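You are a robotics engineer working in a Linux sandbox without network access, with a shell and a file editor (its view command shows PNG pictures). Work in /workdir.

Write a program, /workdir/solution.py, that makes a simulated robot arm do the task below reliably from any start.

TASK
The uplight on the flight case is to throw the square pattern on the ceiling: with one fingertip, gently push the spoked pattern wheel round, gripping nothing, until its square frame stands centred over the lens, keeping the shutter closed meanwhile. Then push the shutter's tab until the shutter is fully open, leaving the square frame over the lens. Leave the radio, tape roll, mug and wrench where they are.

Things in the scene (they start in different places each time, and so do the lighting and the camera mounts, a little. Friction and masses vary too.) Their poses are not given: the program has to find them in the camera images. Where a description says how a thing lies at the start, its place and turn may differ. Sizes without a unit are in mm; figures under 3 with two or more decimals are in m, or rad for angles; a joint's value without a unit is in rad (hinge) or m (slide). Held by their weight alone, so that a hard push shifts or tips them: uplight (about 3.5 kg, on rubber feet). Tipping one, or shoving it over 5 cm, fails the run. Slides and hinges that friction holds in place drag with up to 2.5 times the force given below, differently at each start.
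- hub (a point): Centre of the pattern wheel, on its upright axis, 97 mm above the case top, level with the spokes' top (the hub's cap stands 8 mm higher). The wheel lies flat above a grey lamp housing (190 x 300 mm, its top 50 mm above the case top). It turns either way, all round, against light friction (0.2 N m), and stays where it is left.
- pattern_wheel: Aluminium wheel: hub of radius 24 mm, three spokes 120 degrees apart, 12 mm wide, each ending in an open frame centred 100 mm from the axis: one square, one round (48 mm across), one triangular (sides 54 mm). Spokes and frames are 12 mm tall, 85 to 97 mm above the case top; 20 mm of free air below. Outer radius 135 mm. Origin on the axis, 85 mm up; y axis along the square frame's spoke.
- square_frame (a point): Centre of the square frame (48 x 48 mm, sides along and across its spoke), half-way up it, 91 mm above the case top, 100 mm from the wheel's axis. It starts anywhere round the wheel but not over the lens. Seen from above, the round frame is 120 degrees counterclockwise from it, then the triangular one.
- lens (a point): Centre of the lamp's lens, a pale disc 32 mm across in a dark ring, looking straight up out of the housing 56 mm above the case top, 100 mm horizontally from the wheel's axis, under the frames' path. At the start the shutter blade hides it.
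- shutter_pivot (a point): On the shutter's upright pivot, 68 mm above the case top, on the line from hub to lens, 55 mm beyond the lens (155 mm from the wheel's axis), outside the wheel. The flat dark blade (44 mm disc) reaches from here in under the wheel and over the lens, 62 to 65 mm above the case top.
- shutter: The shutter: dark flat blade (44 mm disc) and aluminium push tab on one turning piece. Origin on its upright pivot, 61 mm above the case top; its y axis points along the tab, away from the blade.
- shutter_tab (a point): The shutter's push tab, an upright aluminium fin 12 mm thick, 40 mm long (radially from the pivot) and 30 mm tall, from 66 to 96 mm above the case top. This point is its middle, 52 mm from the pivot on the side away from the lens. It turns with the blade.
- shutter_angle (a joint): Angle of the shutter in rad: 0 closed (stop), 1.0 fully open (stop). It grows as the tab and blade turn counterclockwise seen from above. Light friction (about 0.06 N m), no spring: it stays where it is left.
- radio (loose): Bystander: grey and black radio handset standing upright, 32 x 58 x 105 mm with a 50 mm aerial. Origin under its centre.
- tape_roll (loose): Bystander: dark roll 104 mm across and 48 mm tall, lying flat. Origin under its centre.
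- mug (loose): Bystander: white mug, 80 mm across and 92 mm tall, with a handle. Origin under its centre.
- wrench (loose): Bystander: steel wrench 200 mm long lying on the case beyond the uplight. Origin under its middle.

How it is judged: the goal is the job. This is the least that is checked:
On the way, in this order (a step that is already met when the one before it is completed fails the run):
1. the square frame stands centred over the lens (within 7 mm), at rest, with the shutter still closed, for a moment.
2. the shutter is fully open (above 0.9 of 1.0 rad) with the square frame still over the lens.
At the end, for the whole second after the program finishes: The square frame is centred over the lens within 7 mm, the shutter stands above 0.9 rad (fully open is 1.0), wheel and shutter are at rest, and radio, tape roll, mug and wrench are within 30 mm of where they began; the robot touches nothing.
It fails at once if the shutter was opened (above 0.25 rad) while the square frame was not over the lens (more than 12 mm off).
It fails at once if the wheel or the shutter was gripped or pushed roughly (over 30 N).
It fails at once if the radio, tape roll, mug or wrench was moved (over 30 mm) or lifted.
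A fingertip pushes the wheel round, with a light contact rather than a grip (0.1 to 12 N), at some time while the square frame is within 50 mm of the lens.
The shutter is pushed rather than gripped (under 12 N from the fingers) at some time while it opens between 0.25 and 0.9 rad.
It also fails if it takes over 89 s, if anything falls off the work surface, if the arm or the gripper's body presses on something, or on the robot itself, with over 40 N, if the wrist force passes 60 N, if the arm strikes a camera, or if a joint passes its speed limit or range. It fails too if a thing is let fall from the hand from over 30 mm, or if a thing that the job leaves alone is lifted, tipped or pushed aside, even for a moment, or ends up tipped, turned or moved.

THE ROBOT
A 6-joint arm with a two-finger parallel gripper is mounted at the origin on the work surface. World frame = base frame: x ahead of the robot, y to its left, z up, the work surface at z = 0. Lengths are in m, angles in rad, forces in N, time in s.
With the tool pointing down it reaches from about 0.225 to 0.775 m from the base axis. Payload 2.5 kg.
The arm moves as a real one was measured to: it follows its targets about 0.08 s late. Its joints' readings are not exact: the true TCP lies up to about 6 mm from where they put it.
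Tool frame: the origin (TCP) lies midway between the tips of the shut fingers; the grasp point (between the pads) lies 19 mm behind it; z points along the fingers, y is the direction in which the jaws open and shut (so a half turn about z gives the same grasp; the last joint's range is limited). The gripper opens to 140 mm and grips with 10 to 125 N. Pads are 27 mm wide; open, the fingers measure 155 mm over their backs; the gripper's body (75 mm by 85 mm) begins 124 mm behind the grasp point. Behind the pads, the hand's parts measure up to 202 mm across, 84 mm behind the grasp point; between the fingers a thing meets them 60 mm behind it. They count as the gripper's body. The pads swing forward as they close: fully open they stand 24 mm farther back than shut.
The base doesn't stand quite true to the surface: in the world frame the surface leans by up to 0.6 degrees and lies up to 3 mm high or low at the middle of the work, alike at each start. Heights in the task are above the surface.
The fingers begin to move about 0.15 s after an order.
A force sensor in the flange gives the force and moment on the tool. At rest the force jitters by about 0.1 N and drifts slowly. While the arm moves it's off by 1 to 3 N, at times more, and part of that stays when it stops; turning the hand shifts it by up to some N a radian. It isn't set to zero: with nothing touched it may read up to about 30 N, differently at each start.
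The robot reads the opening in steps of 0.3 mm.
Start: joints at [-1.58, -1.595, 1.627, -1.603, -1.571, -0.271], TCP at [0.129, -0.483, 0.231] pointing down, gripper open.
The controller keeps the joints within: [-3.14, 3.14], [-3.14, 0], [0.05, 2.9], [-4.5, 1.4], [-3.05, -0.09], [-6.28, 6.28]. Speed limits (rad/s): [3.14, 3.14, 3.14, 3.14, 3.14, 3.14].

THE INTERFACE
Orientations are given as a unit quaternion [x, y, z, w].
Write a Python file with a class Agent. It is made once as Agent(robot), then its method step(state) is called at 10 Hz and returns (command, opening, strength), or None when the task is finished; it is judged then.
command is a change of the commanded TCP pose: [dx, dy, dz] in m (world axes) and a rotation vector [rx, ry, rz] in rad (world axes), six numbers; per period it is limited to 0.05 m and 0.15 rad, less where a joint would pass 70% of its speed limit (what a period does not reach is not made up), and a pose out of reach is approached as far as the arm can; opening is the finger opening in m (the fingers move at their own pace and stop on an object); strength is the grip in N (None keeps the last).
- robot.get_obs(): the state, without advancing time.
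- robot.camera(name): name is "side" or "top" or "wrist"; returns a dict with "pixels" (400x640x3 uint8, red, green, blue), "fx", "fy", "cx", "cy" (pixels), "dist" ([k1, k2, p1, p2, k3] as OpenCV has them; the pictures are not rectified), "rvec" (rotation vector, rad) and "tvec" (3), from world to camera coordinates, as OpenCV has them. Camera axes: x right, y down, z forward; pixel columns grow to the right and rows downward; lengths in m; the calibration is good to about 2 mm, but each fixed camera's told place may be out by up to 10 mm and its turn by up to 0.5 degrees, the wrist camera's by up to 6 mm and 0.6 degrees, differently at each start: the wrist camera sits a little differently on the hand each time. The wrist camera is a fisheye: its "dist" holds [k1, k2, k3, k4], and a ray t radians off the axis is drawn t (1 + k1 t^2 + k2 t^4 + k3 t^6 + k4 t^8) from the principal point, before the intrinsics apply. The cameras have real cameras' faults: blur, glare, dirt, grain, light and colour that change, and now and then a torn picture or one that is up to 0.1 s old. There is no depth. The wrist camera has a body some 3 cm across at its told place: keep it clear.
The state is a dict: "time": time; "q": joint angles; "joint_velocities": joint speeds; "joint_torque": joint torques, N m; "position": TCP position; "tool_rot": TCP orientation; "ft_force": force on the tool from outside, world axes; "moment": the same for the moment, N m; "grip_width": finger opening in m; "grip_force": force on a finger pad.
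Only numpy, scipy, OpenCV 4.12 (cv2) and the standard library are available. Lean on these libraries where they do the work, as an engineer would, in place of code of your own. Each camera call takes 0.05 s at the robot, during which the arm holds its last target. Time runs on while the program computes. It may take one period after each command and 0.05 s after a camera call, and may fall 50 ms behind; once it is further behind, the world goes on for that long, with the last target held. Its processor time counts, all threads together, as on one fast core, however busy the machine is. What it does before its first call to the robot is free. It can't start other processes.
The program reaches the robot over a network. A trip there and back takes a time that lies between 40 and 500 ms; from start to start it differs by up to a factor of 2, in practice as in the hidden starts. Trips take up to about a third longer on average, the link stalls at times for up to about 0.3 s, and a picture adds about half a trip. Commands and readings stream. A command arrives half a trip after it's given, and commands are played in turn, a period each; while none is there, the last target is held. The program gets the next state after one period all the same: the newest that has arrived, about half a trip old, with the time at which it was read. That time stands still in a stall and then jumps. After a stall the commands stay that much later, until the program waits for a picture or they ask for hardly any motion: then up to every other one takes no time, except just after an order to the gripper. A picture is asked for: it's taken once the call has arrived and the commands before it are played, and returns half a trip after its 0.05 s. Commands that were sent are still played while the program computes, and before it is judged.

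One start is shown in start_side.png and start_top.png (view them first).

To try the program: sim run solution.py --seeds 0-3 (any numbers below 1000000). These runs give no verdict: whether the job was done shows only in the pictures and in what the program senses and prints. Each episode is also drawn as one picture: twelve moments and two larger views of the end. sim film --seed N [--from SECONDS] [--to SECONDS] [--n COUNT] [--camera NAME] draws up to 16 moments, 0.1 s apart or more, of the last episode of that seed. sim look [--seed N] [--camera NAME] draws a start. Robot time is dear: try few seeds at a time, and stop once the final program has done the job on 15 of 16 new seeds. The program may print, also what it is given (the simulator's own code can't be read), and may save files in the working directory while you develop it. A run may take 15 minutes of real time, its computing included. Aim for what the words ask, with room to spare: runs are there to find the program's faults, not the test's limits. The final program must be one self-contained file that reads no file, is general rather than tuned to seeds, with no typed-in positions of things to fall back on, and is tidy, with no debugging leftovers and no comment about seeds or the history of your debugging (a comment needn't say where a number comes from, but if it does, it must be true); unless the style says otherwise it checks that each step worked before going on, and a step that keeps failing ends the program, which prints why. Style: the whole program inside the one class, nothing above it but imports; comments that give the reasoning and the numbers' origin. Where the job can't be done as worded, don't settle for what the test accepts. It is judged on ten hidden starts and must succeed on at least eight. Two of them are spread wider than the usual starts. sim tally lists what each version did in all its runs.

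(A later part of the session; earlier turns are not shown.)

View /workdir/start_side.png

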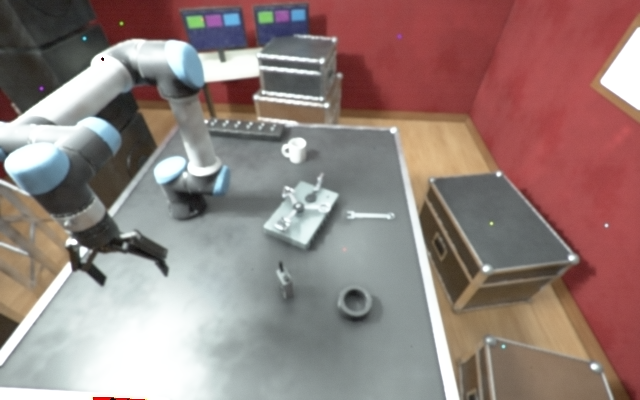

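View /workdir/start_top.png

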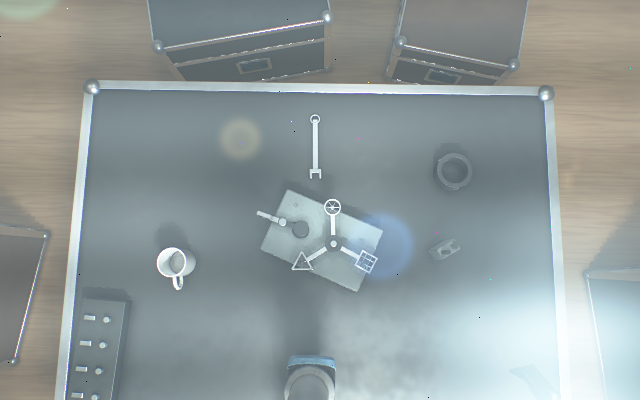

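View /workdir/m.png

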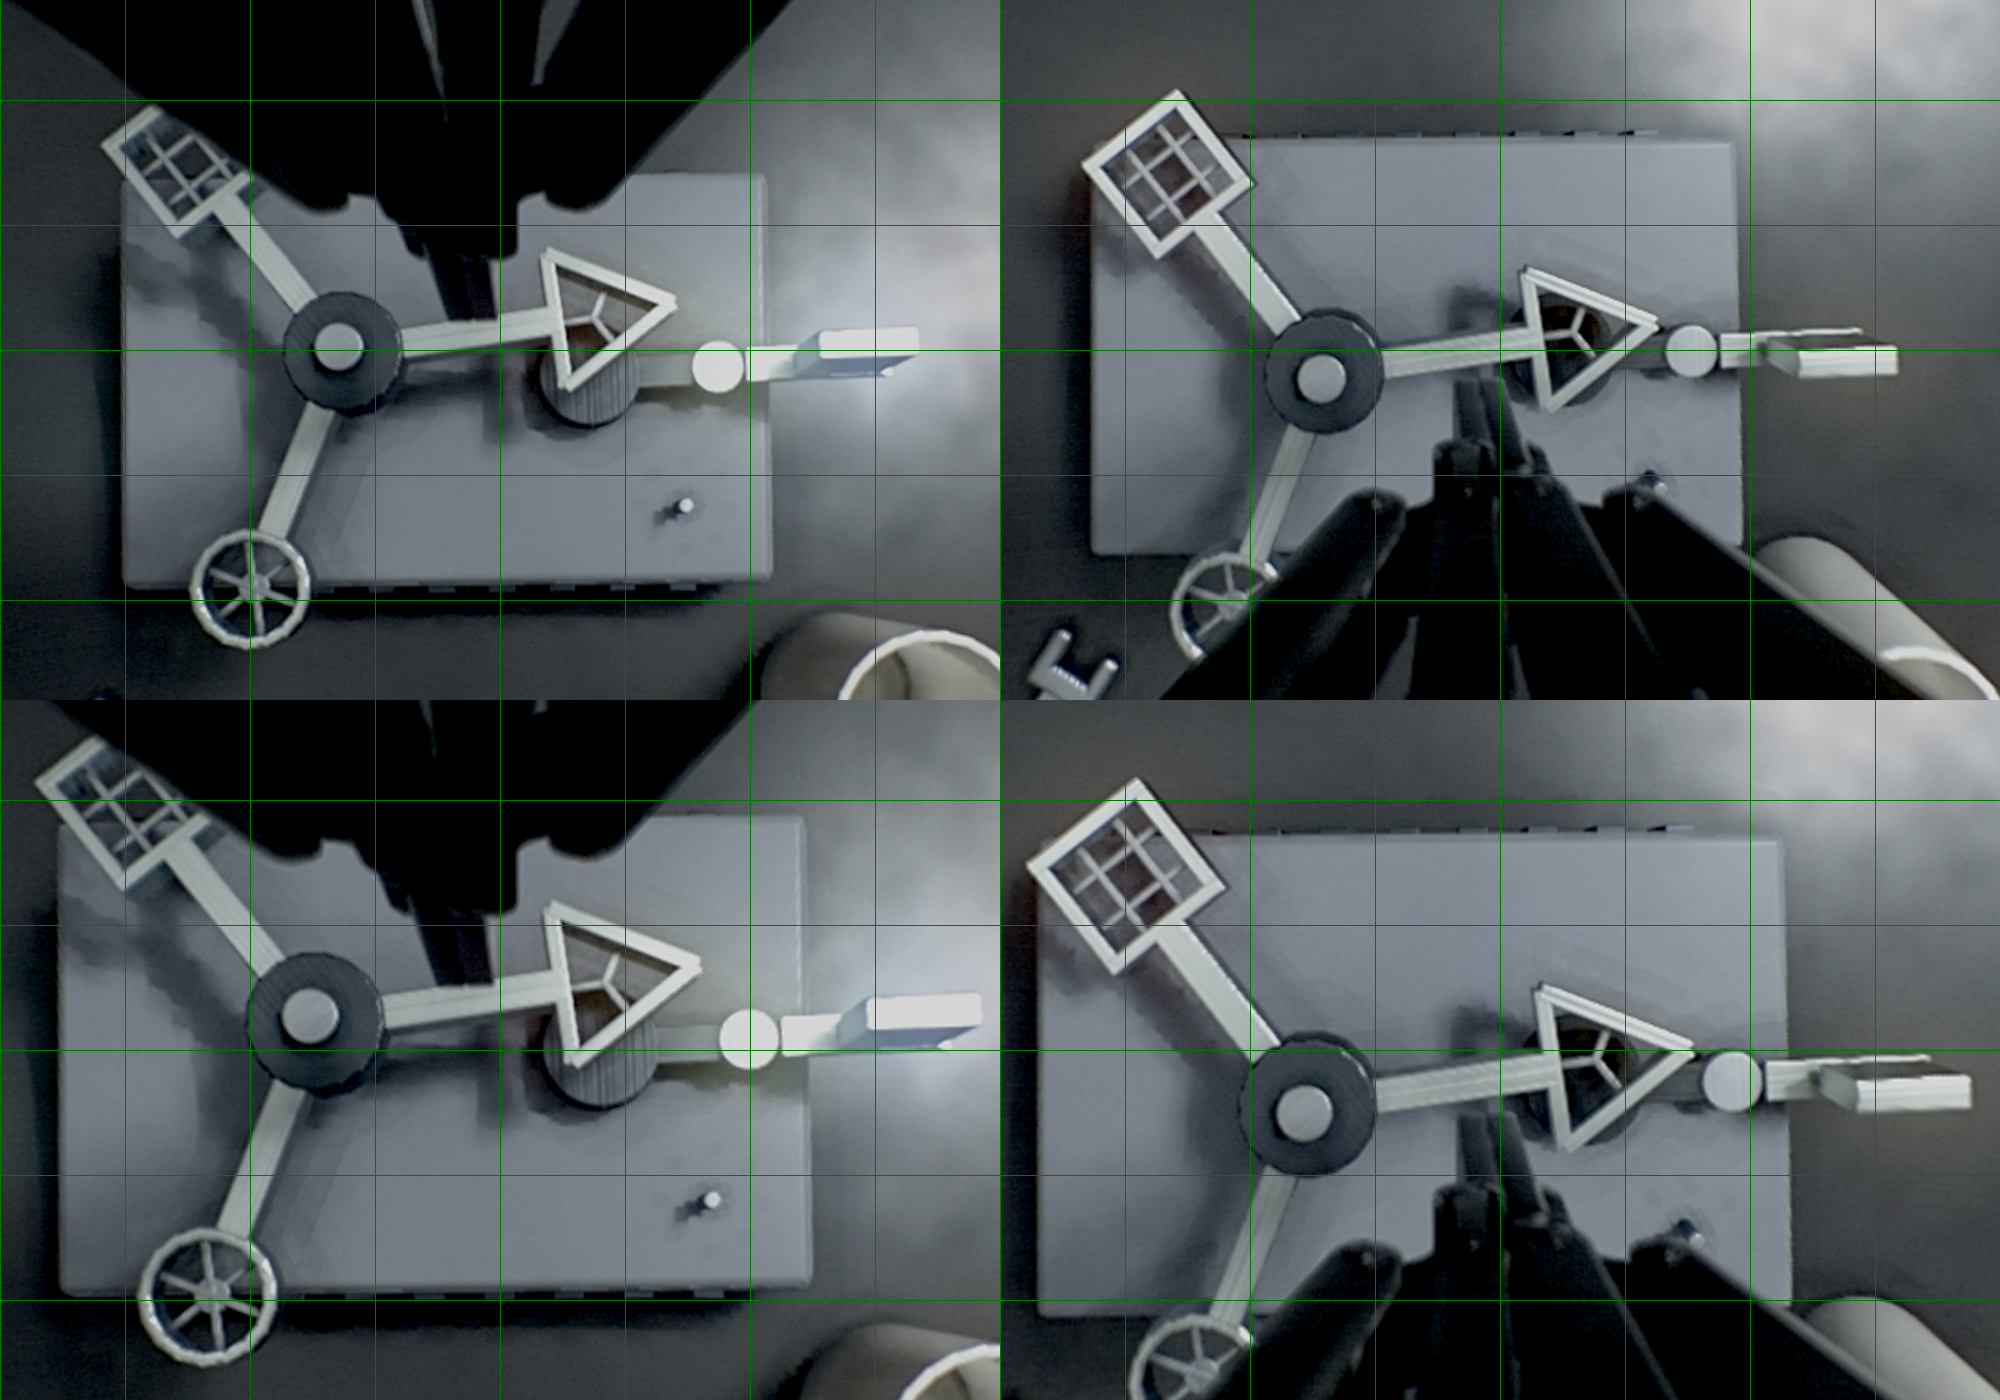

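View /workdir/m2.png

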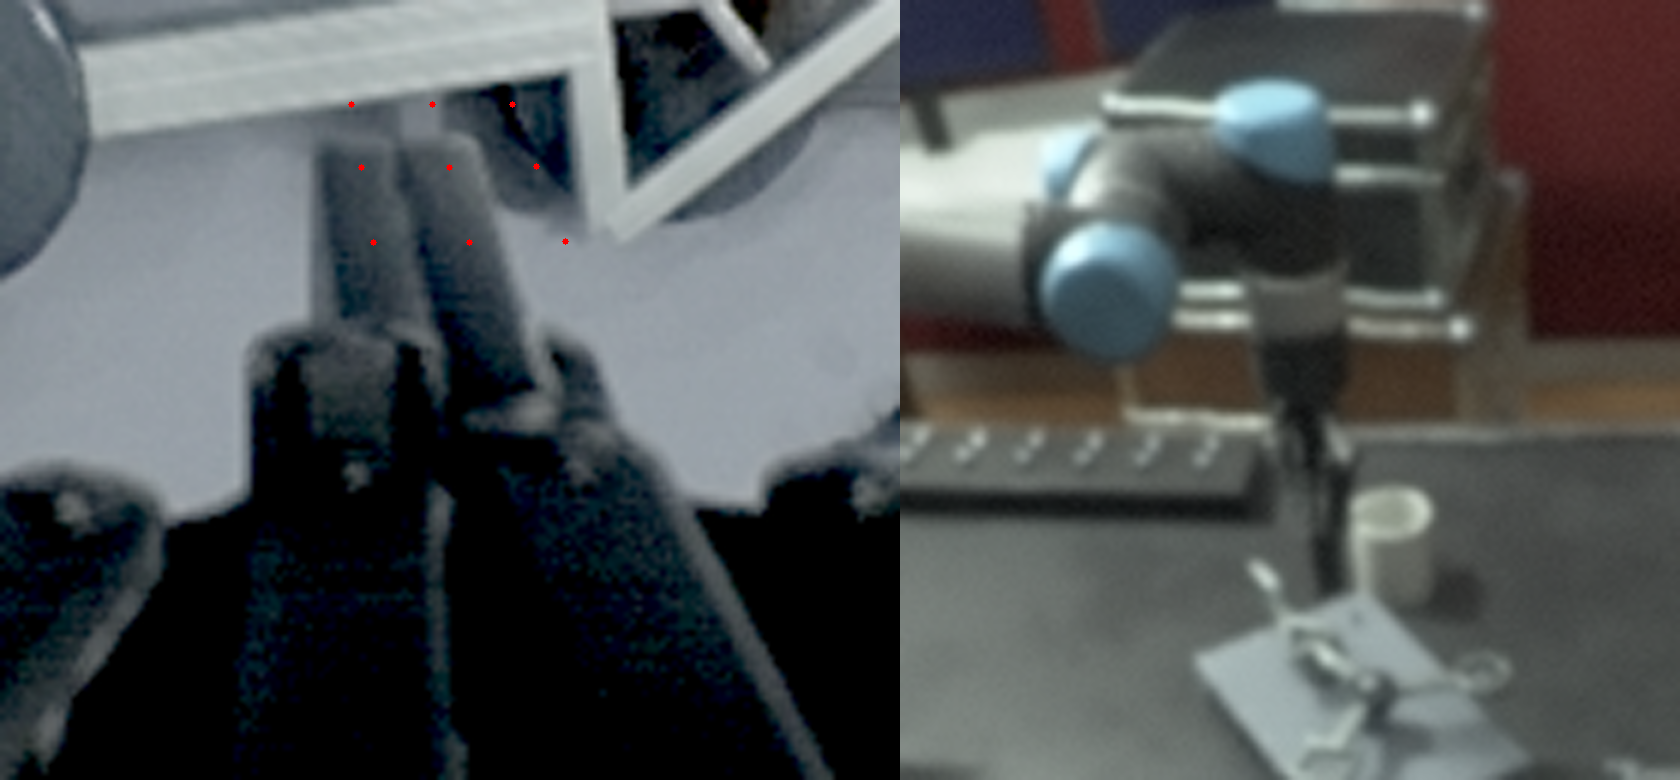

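```bash
cd /workdir; cat > solution.py <<'E'
import cv2
import numpy as np
from scipy.ndimage import map_coordinates
from scipy.optimize import least_squares
from scipy.spatial.transform import Rotation


class Agent:
    """Turns the uplight's square frame over the lens, then opens the shutter."""

    X, Y, Z, YAW, WHEEL, SHUTTER = range(6)
    HOUSING, HUB, PIVOT, SPOKES, FRAMES, TAB, BLADE = range(7)

    HOUSING_TOP = 0.050
    WHEEL_TOP = 0.097
    PIVOT_DISTANCE = 0.155
    THIRD = 2 * np.pi / 3

    HAND_OUTLINE = np.array([[322, 203], [382, 203], [405, 260], [460, 262], [640, 385],
                             [640, 400], [110, 400], [265, 262], [308, 260]], np.int32)

    def __init__(self, robot):
        self.robot = robot
        self.points, self.normals, self.parts = self._outline()

    # ---------------------------------------------------------------- model

    @staticmethod
    def _turned(vectors, angle):
        return Rotation.from_rotvec([0, 0, angle]).apply(vectors)

    @staticmethod
    def _wrapped(angle, period=2 * np.pi):
        return (angle + period / 2) % period - period / 2

    def _outline(self):
        rows = []

        def line(part, a, b, z, turn=0.0):
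            a, b = np.r_[a, z], np.r_[b, z]
            length = np.linalg.norm(b - a)
            along = (b - a) / length
            normal = self._turned([along[1], -along[0], 0], turn)
            for s in np.linspace(2, length - 2, max(2, round(length / (8 if part == self.HOUSING else 3)))):
                rows.append([*self._turned(a + s * along, turn), *normal, part])

        def polygon(part, corners, z, turn=0.0):
            for a, b in zip(corners, np.roll(corners, -1, axis=0)):
                line(part, a, b, z, turn)

        def box(x0, x1, half):
            return np.array([[x0, -half], [x1, -half], [x1, half], [x0, half]])

        def triangle(inradius):
            return [100, 0] + inradius * np.array([[2, 0], [-1, 3 ** 0.5], [-1, -3 ** 0.5]])

        def circle(part, x, radius, z, sense, turn=0.0):
            for t in np.linspace(0, 2 * np.pi, round(2 * radius), endpoint=False):
                out = np.array([np.cos(t), np.sin(t), 0])
                rows.append([*self._turned([x, 0, z] + radius * out, turn),
                             *self._turned(sense * out, turn), part])

        polygon(self.HOUSING, box(-105, 195, 95), 50)
        circle(self.HUB, 0, 24, 97, -1)
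        circle(self.HUB, 0, 9, 105, 1)
        circle(self.PIVOT, 155, 11, 72, 1)
        for turn in self.THIRD * np.arange(3):
            line(self.SPOKES, (26, -6), (75, -6), 97, turn)
            line(self.SPOKES, (75, 6), (26, 6), 97, turn)
        polygon(self.FRAMES, box(76, 124, 24), 97)
        polygon(self.FRAMES, box(81, 119, 19)[::-1], 97)
        circle(self.FRAMES, 100, 24, 97, 1, self.THIRD)
        circle(self.FRAMES, 100, 20, 97, -1, self.THIRD)
        polygon(self.FRAMES, triangle(18), 97, -self.THIRD)
        polygon(self.FRAMES, triangle(13)[::-1], 97, -self.THIRD)
        polygon(self.TAB, box(32, 72, 6), 96)
        circle(self.BLADE, -55, 22, 65, -1)
        rows = np.array(rows)
        return rows[:, :3] / 1000, rows[:, 3:6], rows[:, 6].astype(int)

    def _placed(self, pose, shift=0.0):
        points = self.points + shift * self.normals
        wheel = np.isin(self.parts, (self.SPOKES, self.FRAMES))
        shutter = np.isin(self.parts, (self.TAB, self.BLADE))
        points[wheel] = self._turned(points[wheel], pose[self.WHEEL])
        points[shutter] = self._turned(points[shutter], pose[self.SHUTTER]) + [self.PIVOT_DISTANCE, 0, 0]
        return self._turned(points, pose[self.YAW]) + pose[:3]

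    # --------------------------------------------------------------- vision

    def _picture(self, name):
        view = dict(self.robot.camera(name), fisheye=name == "wrist")
        grey = cv2.cvtColor(view["pixels"], cv2.COLOR_RGB2GRAY)
        view["grey"] = cv2.GaussianBlur(np.sqrt(grey.astype(np.float32) + 8), (0, 0), 0.8)
        view["clear"] = np.zeros(grey.shape, np.uint8)
        view["clear"][4:-4, 4:-4] = 1
        if view["fisheye"]:
            cv2.fillPoly(view["clear"], [self.HAND_OUTLINE], 0)
        return view

    @staticmethod
    def _project(view, points):
        matrix = np.array([[view["fx"], 0, view["cx"]], [0, view["fy"], view["cy"]], [0, 0, 1]])
        project = cv2.fisheye.projectPoints if view["fisheye"] else cv2.projectPoints
        pixels, _ = project(points.reshape(-1, 1, 3), np.asarray(view["rvec"], float),
                            np.asarray(view["tvec"], float), matrix, np.asarray(view["dist"], float))
        return pixels.reshape(*points.shape[:-1], 2)

    @staticmethod
    def _sample(image, pixels, order=1):
        return map_coordinates(image, [pixels[..., 1], pixels[..., 0]], order=order, mode="nearest")

    def _edge_map(self, view, centre, half_cells, cell, height):
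        steps = cell * np.arange(-half_cells, half_cells + 1)
        x, y = np.meshgrid(centre[0] + steps, centre[1] + steps)
        pixels = self._project(view, np.dstack([x, y, np.full_like(x, height)])).astype(np.float32)
        plan = cv2.remap(view["grey"], pixels, None, cv2.INTER_LINEAR, borderMode=cv2.BORDER_REPLICATE)
        clear = cv2.remap(view["clear"], pixels, None, cv2.INTER_NEAREST) > 0
        gx, gy = cv2.Sobel(plan, -1, 1, 0), cv2.Sobel(plan, -1, 0, 1)
        power = gx * gx + gy * gy
        weight = clear / (power + 9 * np.median(power[clear]) + 0.1)
        edges = np.dstack([(gx * gx - gy * gy) * weight, 2 * gx * gy * weight])
        return cv2.GaussianBlur(edges.astype(np.float32), (0, 0), 0.7)

    def _search(self, view, centre, span, yaws, with_tab):
        cell = 0.003
        reach = round(span / cell)
        model = self._placed(np.zeros(6))

        def scores(parts, height, angles):
            chosen = np.isin(self.parts, parts)
            half = int(np.hypot(*model[chosen, :2].T).max() / cell) + 1
            edges = self._edge_map(view, centre, reach + half, cell, height)
            maps = []
            for angle in angles:
                col, row, _ = np.rint(self._turned(model[chosen], angle).T / cell).astype(int) + half
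                nx, ny, _ = self._turned(self.normals[chosen], angle).T
                template = np.zeros((2 * half + 1, 2 * half + 1, 2), np.float32)
                np.add.at(template, (row, col), np.c_[nx * nx - ny * ny, 2 * nx * ny])
                maps.append(cv2.matchTemplate(edges, template, cv2.TM_CCORR))
            return np.array(maps)

        turns = np.radians(np.arange(0, 360, 4))
        wheel = scores((self.HUB, self.SPOKES, self.FRAMES), self.WHEEL_TOP, turns)
        body = scores((self.HOUSING,), self.HOUSING_TOP, yaws)
        if with_tab:
            body += scores((self.TAB,), self.WHEEL_TOP, yaws)
        total = wheel.max(axis=0) + body.max(axis=0)
        row, col = np.unravel_index(total.argmax(), total.shape)
        yaw, turn = yaws[body[:, row, col].argmax()], turns[wheel[:, row, col].argmax()]
        return np.array([centre[0] + (col - reach) * cell, centre[1] + (row - reach) * cell,
                         0, yaw, turn - yaw, 0])

    def _find_edges(self, view, pose, window):
        pixels = self._project(view, self._placed(pose))
        tangents = self._project(view, self._placed(pose, 0.001)) - pixels
        across = tangents / np.linalg.norm(tangents, axis=1, keepdims=True)
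        offsets = np.arange(-window - 0.5, window + 0.6, 0.5)
        lines = pixels[:, None] + offsets[:, None] * across[:, None]
        half = 0.5 * across[:, None]
        fall = self._sample(view["grey"], lines - half) - self._sample(view["grey"], lines + half)
        fall = np.maximum(fall, -0.4 * fall)
        before, middle, after = fall[:, :-2], fall[:, 1:-1], fall[:, 2:]
        grain = np.median(np.abs(np.diff(view["grey"], axis=0))[view["clear"][1:] > 0])
        peaks = (middle > before) & (middle >= after) & (middle > 3 * grain + 0.02)
        best = (peaks * middle * np.exp(-0.5 * (offsets[1:-1] / window) ** 2)).argmax(axis=1)
        pick = np.arange(len(best)), best
        bend = np.maximum(2 * middle[pick] - before[pick] - after[pick], 1e-6)
        offset = offsets[1:-1][best] + 0.25 * (after[pick] - before[pick]) / bend
        visible = self._sample(view["clear"], pixels, order=0) > 0
        return pixels + offset[:, None] * across, across, visible & peaks[pick], visible

    def _support(self, view, pose, parts, window=1.5):
        _, _, found, visible = self._find_edges(view, pose, window)
        chosen = np.isin(self.parts, parts)
        return found[chosen].sum() / max(visible[chosen].sum(), 0.5 * chosen.sum())

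    def _fit(self, view, pose, parts, windows):
        for window in windows:
            edges, across, found, _ = self._find_edges(view, pose, window)
            used = found & np.isin(self.parts, parts)

            def misfit(change):
                gaps = self._project(view, self._placed(pose + change)[used]) - edges[used]
                return np.r_[(gaps * across[used]).sum(axis=1), 10 * change]

            pose = pose + least_squares(misfit, np.zeros(6), loss="soft_l1", f_scale=window / 6,
                                        x_scale="jac", ftol=1e-3, max_nfev=12).x
        return pose

    def _measure(self, view, guess):
        pose = self._search(view, guess[:2], 0.045, guess[self.YAW] + np.radians(np.arange(-8, 9, 2)), False)
        pose = self._fit(view, pose, (self.HOUSING, self.HUB, self.SPOKES), (8, 5, 3))

        def best(index, angles, parts):
            trials = np.tile(pose, (len(angles), 1))
            trials[:, index] = angles
            support = np.array([self._support(view, trial, parts) for trial in trials])
            return trials[support.argmax()], np.sort(support)

        pose, thirds = best(self.WHEEL, self._wrapped(pose[self.WHEEL] + self.THIRD * np.arange(3)), (self.FRAMES,))
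        pose, _ = best(self.SHUTTER, np.arange(-0.04, 1.05, 0.02), (self.TAB, self.BLADE))
        pose = self._fit(view, pose, range(7), (3, 2, 1.5))
        self.dbg = thirds, [self._support(view, pose, (p,)) for p in range(7)]
        return pose
E
cat > off1.py <<'E'
import pickle,cv2,numpy as np,time
from solution import Agent
np.set_printoptions(precision=4,suppress=True,linewidth=170)
cv2.setNumThreads(1)
class Rb:
    def camera(s,n): return s.d[n]
rb=Rb(); A=Agent(rb)
def draw(v,p,k=2):
    im=cv2.resize((255*(v['pixels'][...,::-1]/255)**.7).astype('u1'),None,fx=k,fy=k,interpolation=cv2.INTER_CUBIC)
    _,_,f,vis=A._find_edges(v,p,1.5)
    for q,ff,vv in zip(A._project(v,A._placed(p)),f,vis):
        cv2.circle(im,tuple(np.rint((q+.5)*k-.5).astype(int)),1,(0,255,0) if ff else (0,0,255) if vv else (255,0,0),-1)
    if v['fisheye']: cv2.polylines(im,[(A.HAND_OUTLINE*k).astype('i4')],True,(255,0,0))
    return im
if __name__=='__main__':
    h,a,o=pickle.load(open('data/p1.pkl','rb')); I=[]; D=[]
    for d in o:
        rb.d=d; v=A._picture('wrist'); t=time.process_time(); p=A._measure(v,np.r_[h[:2],0,a,0,0]); print(p,time.process_time()-t,A.dbg[0],np.array(A.dbg[1])); I.append(draw(v,p)); D.append((v,p))
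    cv2.imwrite('m.png',np.vstack([I[0][:640],I[5][100:740]]))
    # per-run-of-points residual regression: normal offset and height
    br=np.r_[0,np.where((np.linalg.norm(np.diff(A.points,axis=0),axis=1)>.0095)|(np.sum(A.normals[1:]*A.normals[:-1],1)<.8))[0]+1,len(A.points)]
    M=[]
    for v,p in D:
        e,ac,f,_=A._find_edges(v,p,3); P=A._placed(p); q=A._project(v,P)
        M.append((((e-q)*ac).sum(1),((A._project(v,A._placed(p,.001))-q)*ac).sum(1),((A._project(v,P+[0,0,.001])-q)*ac).sum(1),f))
    M=np.array(M)
    from scipy.optimize import least_squares
    for i,j in zip(br,br[1:]):
        r,n,z,f=[M[:,k,i:j].ravel() for k in range(4)]; f=f>0
        s=least_squares(lambda x:(r-n*x[0]-z*x[1])[f],[0,0],loss='soft_l1',f_scale=.3)
        print(A.parts[i],A.points[i:j].mean(0)*1000,A.normals[i,:2],j-i,s.x,np.median(abs(s.fun)).round(2))
E
python3 off1.py
```

View /workdir/m.png

```text
[0.4851 0.1321 0.0038 2.1563 2.242  0.0676] 0.5159818790000001 [0.4695 0.5123 0.948 ] [0.4167 0.9344 1.     1.     0.9518 0.9706 0.8864]
[0.485  0.1321 0.0045 2.1639 2.2339 0.0346] 0.6181477499999999 [0.4322 0.4934 0.9509] [0.3846 0.8621 0.7727 1.     0.9596 1.     0.8182]
[0.4842 0.1311 0.0048 2.1636 2.2313 0.0362] 0.48568998799999985 [0.3409 0.4216 0.8325] [0.3444 0.6061 0.4545 1.     0.8698 1.     0.7273]
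[0.4863 0.1334 0.0036 2.1617 2.2344 0.0358] 0.520856041 [0.4624 0.5547 0.88  ] [0.4889 0.8636 0.8333 1.     0.904  0.5    0.7273]
[0.4918 0.1355 0.0036 2.1618 2.2362 0.027 ] 0.5875215170000003 [0.4866 0.5765 0.9082] [0.5233 0.9848 0.     1.     0.9565 0.     0.5   ]
[0.4944 0.1289 0.0043 2.1636 2.2343 0.0463] 0.5989869900000002 [0.4975 0.5373 0.8925] [0.4444 0.9091 0.7727 1.     0.9624 1.     0.8333]
0 [ 45. -95.  50.] [ 0. -1.] 38 [0.0081 0.984 ] 0.46
0 [195.   0.  50.] [1. 0.] 24 [-1.2097  4.5667] 0.72
0 [45. 95. 50.] [0. 1.] 38 [-0.928  -2.8201] 0.43
0 [-105.   -0.   50.] [-1.  0.] 24 [-0.8462  0.9428] 0.88
1 [-0.  0. 97.] [-1.  0.] 48 [0.1814 1.372 ] 0.49
1 [  0.   0. 105.] [1. 0.] 18 [0.0306 0.0107] 0.17
2 [155.   0.  72.] [1. 0.] 22 [ 0.0667 -4.5011] 0.45
3 [50.5 -6.  97. ] [ 0. -1.] 16 [-0.3349 -1.3716] 0.17
3 [50.5  6.  97. ] [0. 1.] 16 [-0.4816  0.7327] 0.13
3 [-20.0538  46.7343  97.    ] [0.866 0.5  ] 16 [-0.2647  0.4547] 0.13
3 [-30.4462  40.7343  97.    ] [-0.866 -0.5  ] 16 [-0.4337 -0.0693] 0.19
3 [-30.4462 -40.7343  97.    ] [-0.866  0.5  ] 16 [-0.3616 -0.2485] 0.1
3 [-20.0538 -46.7343  97.    ] [ 0.866 -0.5  ] 16 [-0.2222 -0.2752] 0.17
4 [100. -24.  97.] [ 0. -1.] 16 [ 0.1597 -0.1284] 0.07
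4 [124.  -0.  97.] [1. 0.] 16 [ 0.4424 -1.0416] 0.1
4 [100.  24.  97.] [0. 1.] 16 [-0.012   0.3464] 0.12
4 [76.  0. 97.] [-1.  0.] 16 [-0.3936 -1.4169] 0.12
4 [100.  19.  97.] [ 0. -1.] 13 [ 0.0402 -0.2346] 0.15
4 [119.  -0.  97.] [-1.  0.] 13 [-0.3905 -2.1528] 0.12
4 [100. -19.  97.] [0. 1.] 13 [ 0.1161 -0.7084] 0.11
4 [81.  0. 97.] [1. 0.] 13 [ 0.0687 -0.2258] 0.14
4 [-50.      86.6025  97.    ] [-0.5    0.866] 48 [-0.5656  0.6355] 0.45
4 [-50.      86.6025  97.    ] [ 0.5   -0.866] 40 [0.8388 0.2119] 0.34
4 [ -41.    -102.191   97.   ] [ 0.5   -0.866] 21 [ 0.5608 -0.3931] 0.21
4 [-41.     -71.0141  97.    ] [0.5   0.866] 21 [ 0.0085 -0.7508] 0.22
4 [-68.     -86.6025  97.    ] [-1. -0.] 21 [0.0838 0.4808] 0.17
4 [-43.5    -75.3442  97.    ] [-0.5   -0.866] 15 [ 0.6016 -0.4084] 0.23
4 [-43.5    -97.8609  97.    ] [-0.5    0.866] 15 [ 0.1295 -0.0619] 0.1
4 [-63.     -86.6025  97.    ] [1. 0.] 15 [0.3857 0.0318] 0.29
5 [52. -6. 96.] [ 0. -1.] 13 [-0.6022  1.    ] 0.39
5 [72. -0. 96.] [1. 0.] 4 [ 0.6854 -1.1881] 0.32
5 [52.  6. 96.] [0. 1.] 13 [-0.4939  0.5403] 0.19
5 [32.  0. 96.] [-1.  0.] 4 [-2.0162 -2.5974] 0.21
6 [-55.   0.  65.] [-1.  0.] 44 [-0.0764 -0.2124] 0.72
```

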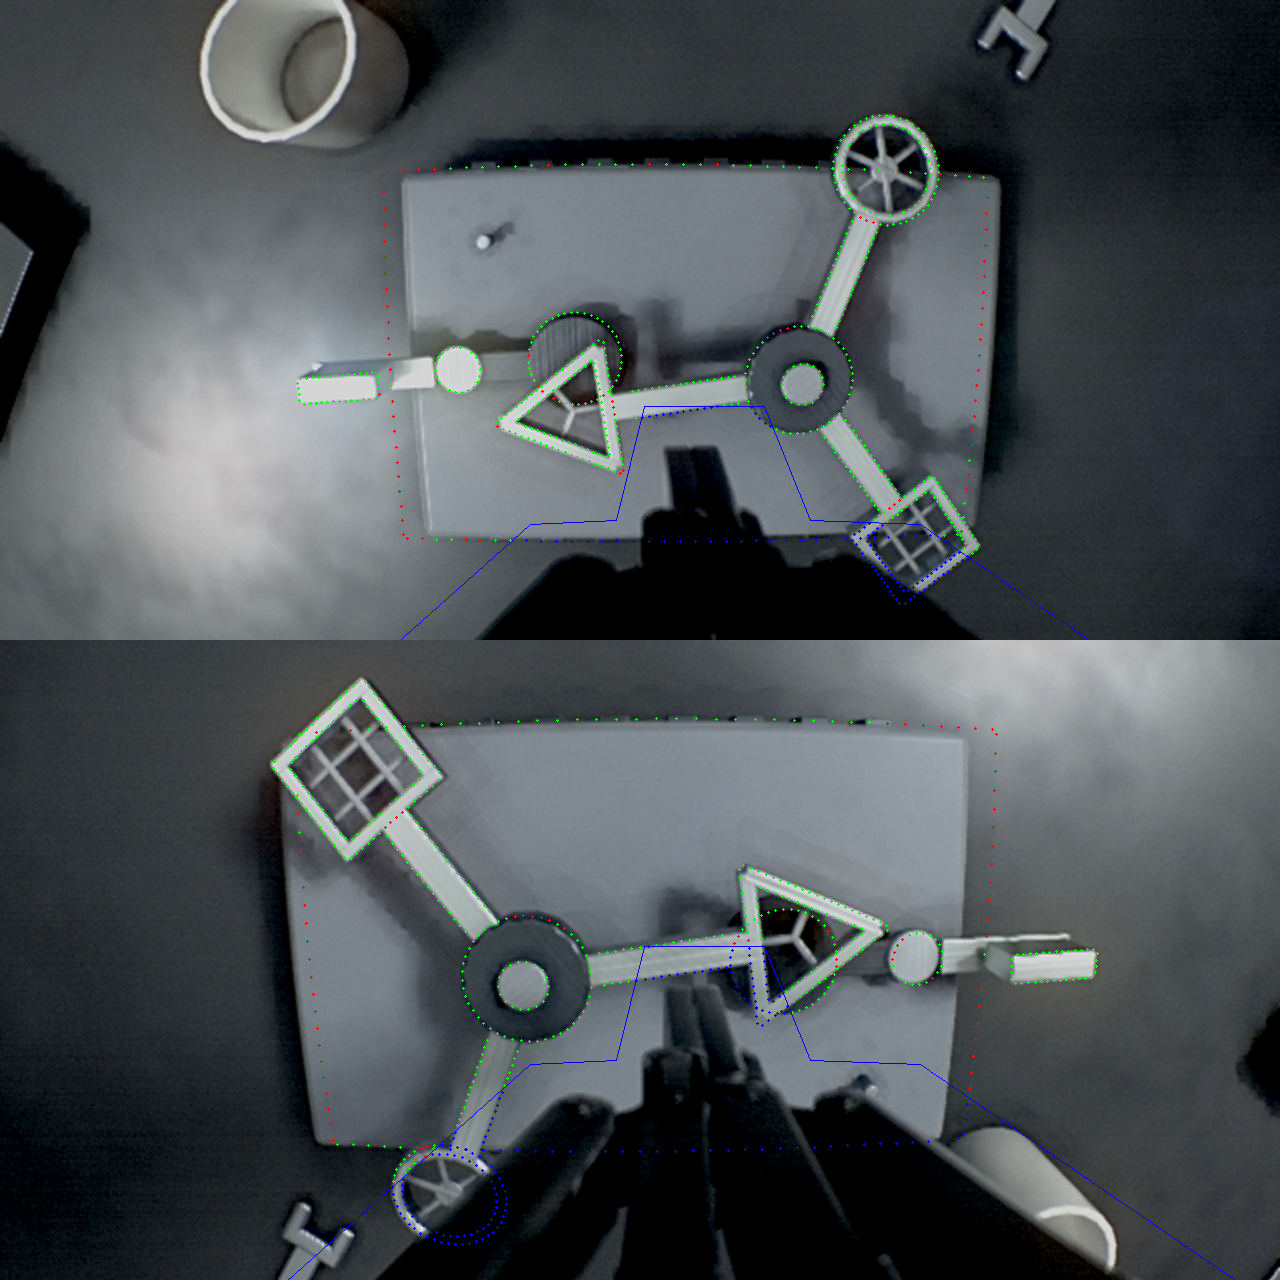

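```bash
cd /workdir; sed -i 's/box(-105, 195, 95), 50/box(-112, 182, 90), 50/; s/155, 11, 72, 1/155, 11, 68, 1/; s/100, 20, 97, -1/100, 19, 97, -1/' solution.py; python3 off1.py | awk 'NR<14||NR>34'
mkdir -p tops; for s in $(seq 1 48); do f=$(sim look --seed $s --camera top | awk '{print $2}'); mv $f tops/$s.png; done
cat > off2.py <<'E'
from off1 import *
import glob
d=pickle.load(open(glob.glob('data/start*')[0],'rb')); I=[]
for s in range(1,49):
    rb.d={'top':dict(d['top'],pixels=cv2.imread(f'tops/{s}.png')[...,::-1].copy())}
    v=A._picture('top'); t=time.process_time(); p=A._search(v,(.5,0),.45,np.radians(np.arange(0,360,3)),True); print(s,p,np.hypot(*p[:2]).round(3),round(time.process_time()-t,2))
    im=draw(v,p); c=(A._project(v,(p[:3]+[0,0,.1])[None])[0]*2); I.append(cv2.getRectSubPix(im,(250,240),(c[0]-30,c[1])))
cv2.imwrite('m.png',np.vstack([np.hstack(I[i:i+8]) for i in range(0,48,8)]))
E
python3 off2.py
```

View /workdir/m.png

```text
[0.4852 0.1323 0.0046 2.1573 2.241  0.0651] 0.5762576420000001 [0.4191 0.4885 0.8374] [0.5934 0.9344 1.     1.     0.9555 1.     0.8636]
[0.4851 0.1322 0.005  2.1584 2.2395 0.0606] 0.5940868890000002 [0.3812 0.4346 0.6652] [0.5517 0.9138 1.     1.     0.9638 1.     0.7045]
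[0.4843 0.1312 0.0051 2.1614 2.2353 0.0392] 0.48265970599999974 [0.3267 0.3665 0.6842] [0.6    0.5758 1.     1.     0.9263 1.     0.7727]
[0.4862 0.1338 0.0042 2.143  2.253  0.1156] 0.5085043360000001 [0.428  0.5246 0.6   ] [0.6591 0.8485 0.4615 1.     0.9234 0.6471 0.6111]
[0.4919 0.1351 0.0087 2.1397 0.1657 0.0044] 0.6399113069999998 [0.3973 0.5049 0.5258] [0.6905 0.8939 0.     1.     0.5412 0.     0.5455]
[ 0.4942  0.1289  0.0048  2.1853  2.2131 -0.0396] 0.6736479580000001 [0.4328 0.4513 0.7606] [0.5814 0.8788 0.5455 0.9859 0.9668 0.9118 0.5758]
0 [ 35. -90.  50.] [ 0. -1.] 37 [ 1.8631 -1.9375] 0.87
0 [182.   0.  50.] [1. 0.] 22 [ 0.7735 -0.3695] 1.56
0 [35. 90. 50.] [0. 1.] 37 [0.4887 2.5397] 0.93
0 [-112.    0.   50.] [-1.  0.] 22 [ 0.8879 -0.9367] 0.26
1 [-0.  0. 97.] [-1.  0.] 48 [0.3211 1.3343] 0.47
1 [  0.   0. 105.] [1. 0.] 18 [-0.0242 -0.0913] 0.16
2 [155.   0.  68.] [1. 0.] 22 [0.0895 0.0555] 0.45
4 [-63.     -86.6025  97.    ] [1. 0.] 15 [0.3587 0.1617] 0.29
5 [52. -6. 96.] [ 0. -1.] 13 [-0.5402  0.8299] 0.4
5 [72. -0. 96.] [1. 0.] 4 [ 0.5509 -1.4658] 0.26
5 [52.  6. 96.] [0. 1.] 13 [-0.6224  0.6615] 0.48
5 [32.  0. 96.] [-1.  0.] 4 [-1.9857 -2.9844] 0.16
6 [-55.   0.  65.] [-1.  0.] 44 [-0.0278  0.2567] 0.87
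1 [0.476  0.141  0.     2.1468 2.2515 0.    ] 0.496 4.04
2 [ 0.422  -0.153   0.      0.7854  3.543   0.    ] 0.449 3.91
3 [ 0.599  -0.06    0.      1.4661  1.2566  0.    ] 0.602 3.78
4 [0.551  0.018  0.     1.4137 1.7977 0.    ] 0.551 3.76
5 [ 0.698  -0.108   0.      2.1468  0.8552  0.    ] 0.706 3.84
6 [ 0.524  -0.042   0.      1.3614 -0.9425  0.    ] 0.526 3.93
7 [0.59   0.003  0.     1.3614 2.1293 0.    ] 0.59 3.96
8 [ 0.521   0.072   0.      1.7279 -1.4486  0.    ] 0.526 3.77
9 [ 0.602  -0.084   0.      1.9897  4.0841  0.    ] 0.608 3.74
10 [ 0.617  -0.126   0.      1.3614  3.1765  0.    ] 0.63 3.82
11 [ 0.506  -0.108   0.      0.8378  1.4661  0.    ] 0.517 3.66
12 [0.488  0.102  0.     1.6232 2.3562 0.    ] 0.499 3.58
13 [0.593  0.06   0.     1.5184 1.1345 0.    ] 0.596 3.88
14 [0.539  0.     0.     1.6232 3.7525 0.    ] 0.539 3.76
15 [ 0.596  -0.075   0.      1.3614  3.4558  0.    ] 0.601 3.65
16 [ 0.53   -0.03    0.      1.6232  3.6128  0.    ] 0.531 3.63
17 [ 0.506  -0.147   0.      1.6232  1.7977  0.    ] 0.527 3.41
18 [ 0.59   -0.015   0.      1.1519 -1.0123  0.    ] 0.59 3.61
19 [ 0.533  -0.054   0.      0.8378  2.234   0.    ] 0.536 3.63
20 [0.494  0.063  0.     1.4137 2.7053 0.    ] 0.498 3.58
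21 [ 0.584  -0.093   0.      1.4137  1.6581  0.    ] 0.591 3.65
22 [ 0.56   -0.039   0.      1.8326  2.9147  0.    ] 0.561 3.79
23 [0.626  0.036  0.     1.6232 3.8223 0.    ] 0.627 3.59
24 [ 0.431  -0.084   0.      1.4661  3.4208  0.    ] 0.439 3.94
25 [ 0.596  -0.231   0.      0.9948  0.8203  0.    ] 0.639 3.7
26 [ 0.572  -0.156   0.      1.5708  4.5029  0.    ] 0.593 3.77
27 [ 0.536   0.009   0.      1.2043 -1.2043  0.    ] 0.536 3.81
28 [0.533  0.114  0.     1.8326 1.0297 0.    ] 0.545 3.96
29 [ 0.539  -0.129   0.      1.0996  1.4137  0.    ] 0.554 3.93
30 [ 0.443  -0.096   0.      1.309   4.4157  0.    ] 0.453 3.94
31 [ 0.572  -0.144   0.      1.0996  3.927   0.    ] 0.59 3.57
32 [ 0.455  -0.075   0.      1.2566  3.9794  0.    ] 0.461 3.45
33 [0.527  0.033  0.     1.7802 3.5256 0.    ] 0.528 3.53
34 [ 0.539  -0.105   0.      1.5708  3.0369  0.    ] 0.549 3.48
35 [ 0.629  -0.132   0.      1.4661  1.1868  0.    ] 0.643 3.88
36 [ 0.491  -0.123   0.      0.9948  3.9619  0.    ] 0.506 3.77
37 [ 0.623  -0.135   0.      1.4661  2.234   0.    ] 0.637 3.95
38 [ 0.602  -0.141   0.      1.4137 -1.2043  0.    ] 0.618 3.73
39 [ 0.476  -0.06    0.      1.4661  3.4208  0.    ] 0.48 3.85
40 [0.494  0.009  0.     1.1519 3.9444 0.    ] 0.494 3.87
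41 [ 0.593  -0.096   0.      0.9948  1.5184  0.    ] 0.601 3.79
42 [ 0.683  -0.093   0.      1.5184  1.2043  0.    ] 0.689 3.86
43 [ 0.494  -0.108   0.      1.4137  3.543   0.    ] 0.506 3.58
44 [ 0.578  -0.141   0.      1.5708  1.501   0.    ] 0.595 3.86
45 [ 0.461 -0.105  0.     1.309  3.159  0.   ] 0.473 3.82
46 [ 0.644  -0.024   0.      1.9373 -1.2392  0.    ] 0.644 3.52
47 [ 0.593  -0.042   0.      1.5184  3.9968  0.    ] 0.594 3.75
48 [0.53   0.054  0.     2.1468 3.7874 0.    ] 0.533 3.82
```

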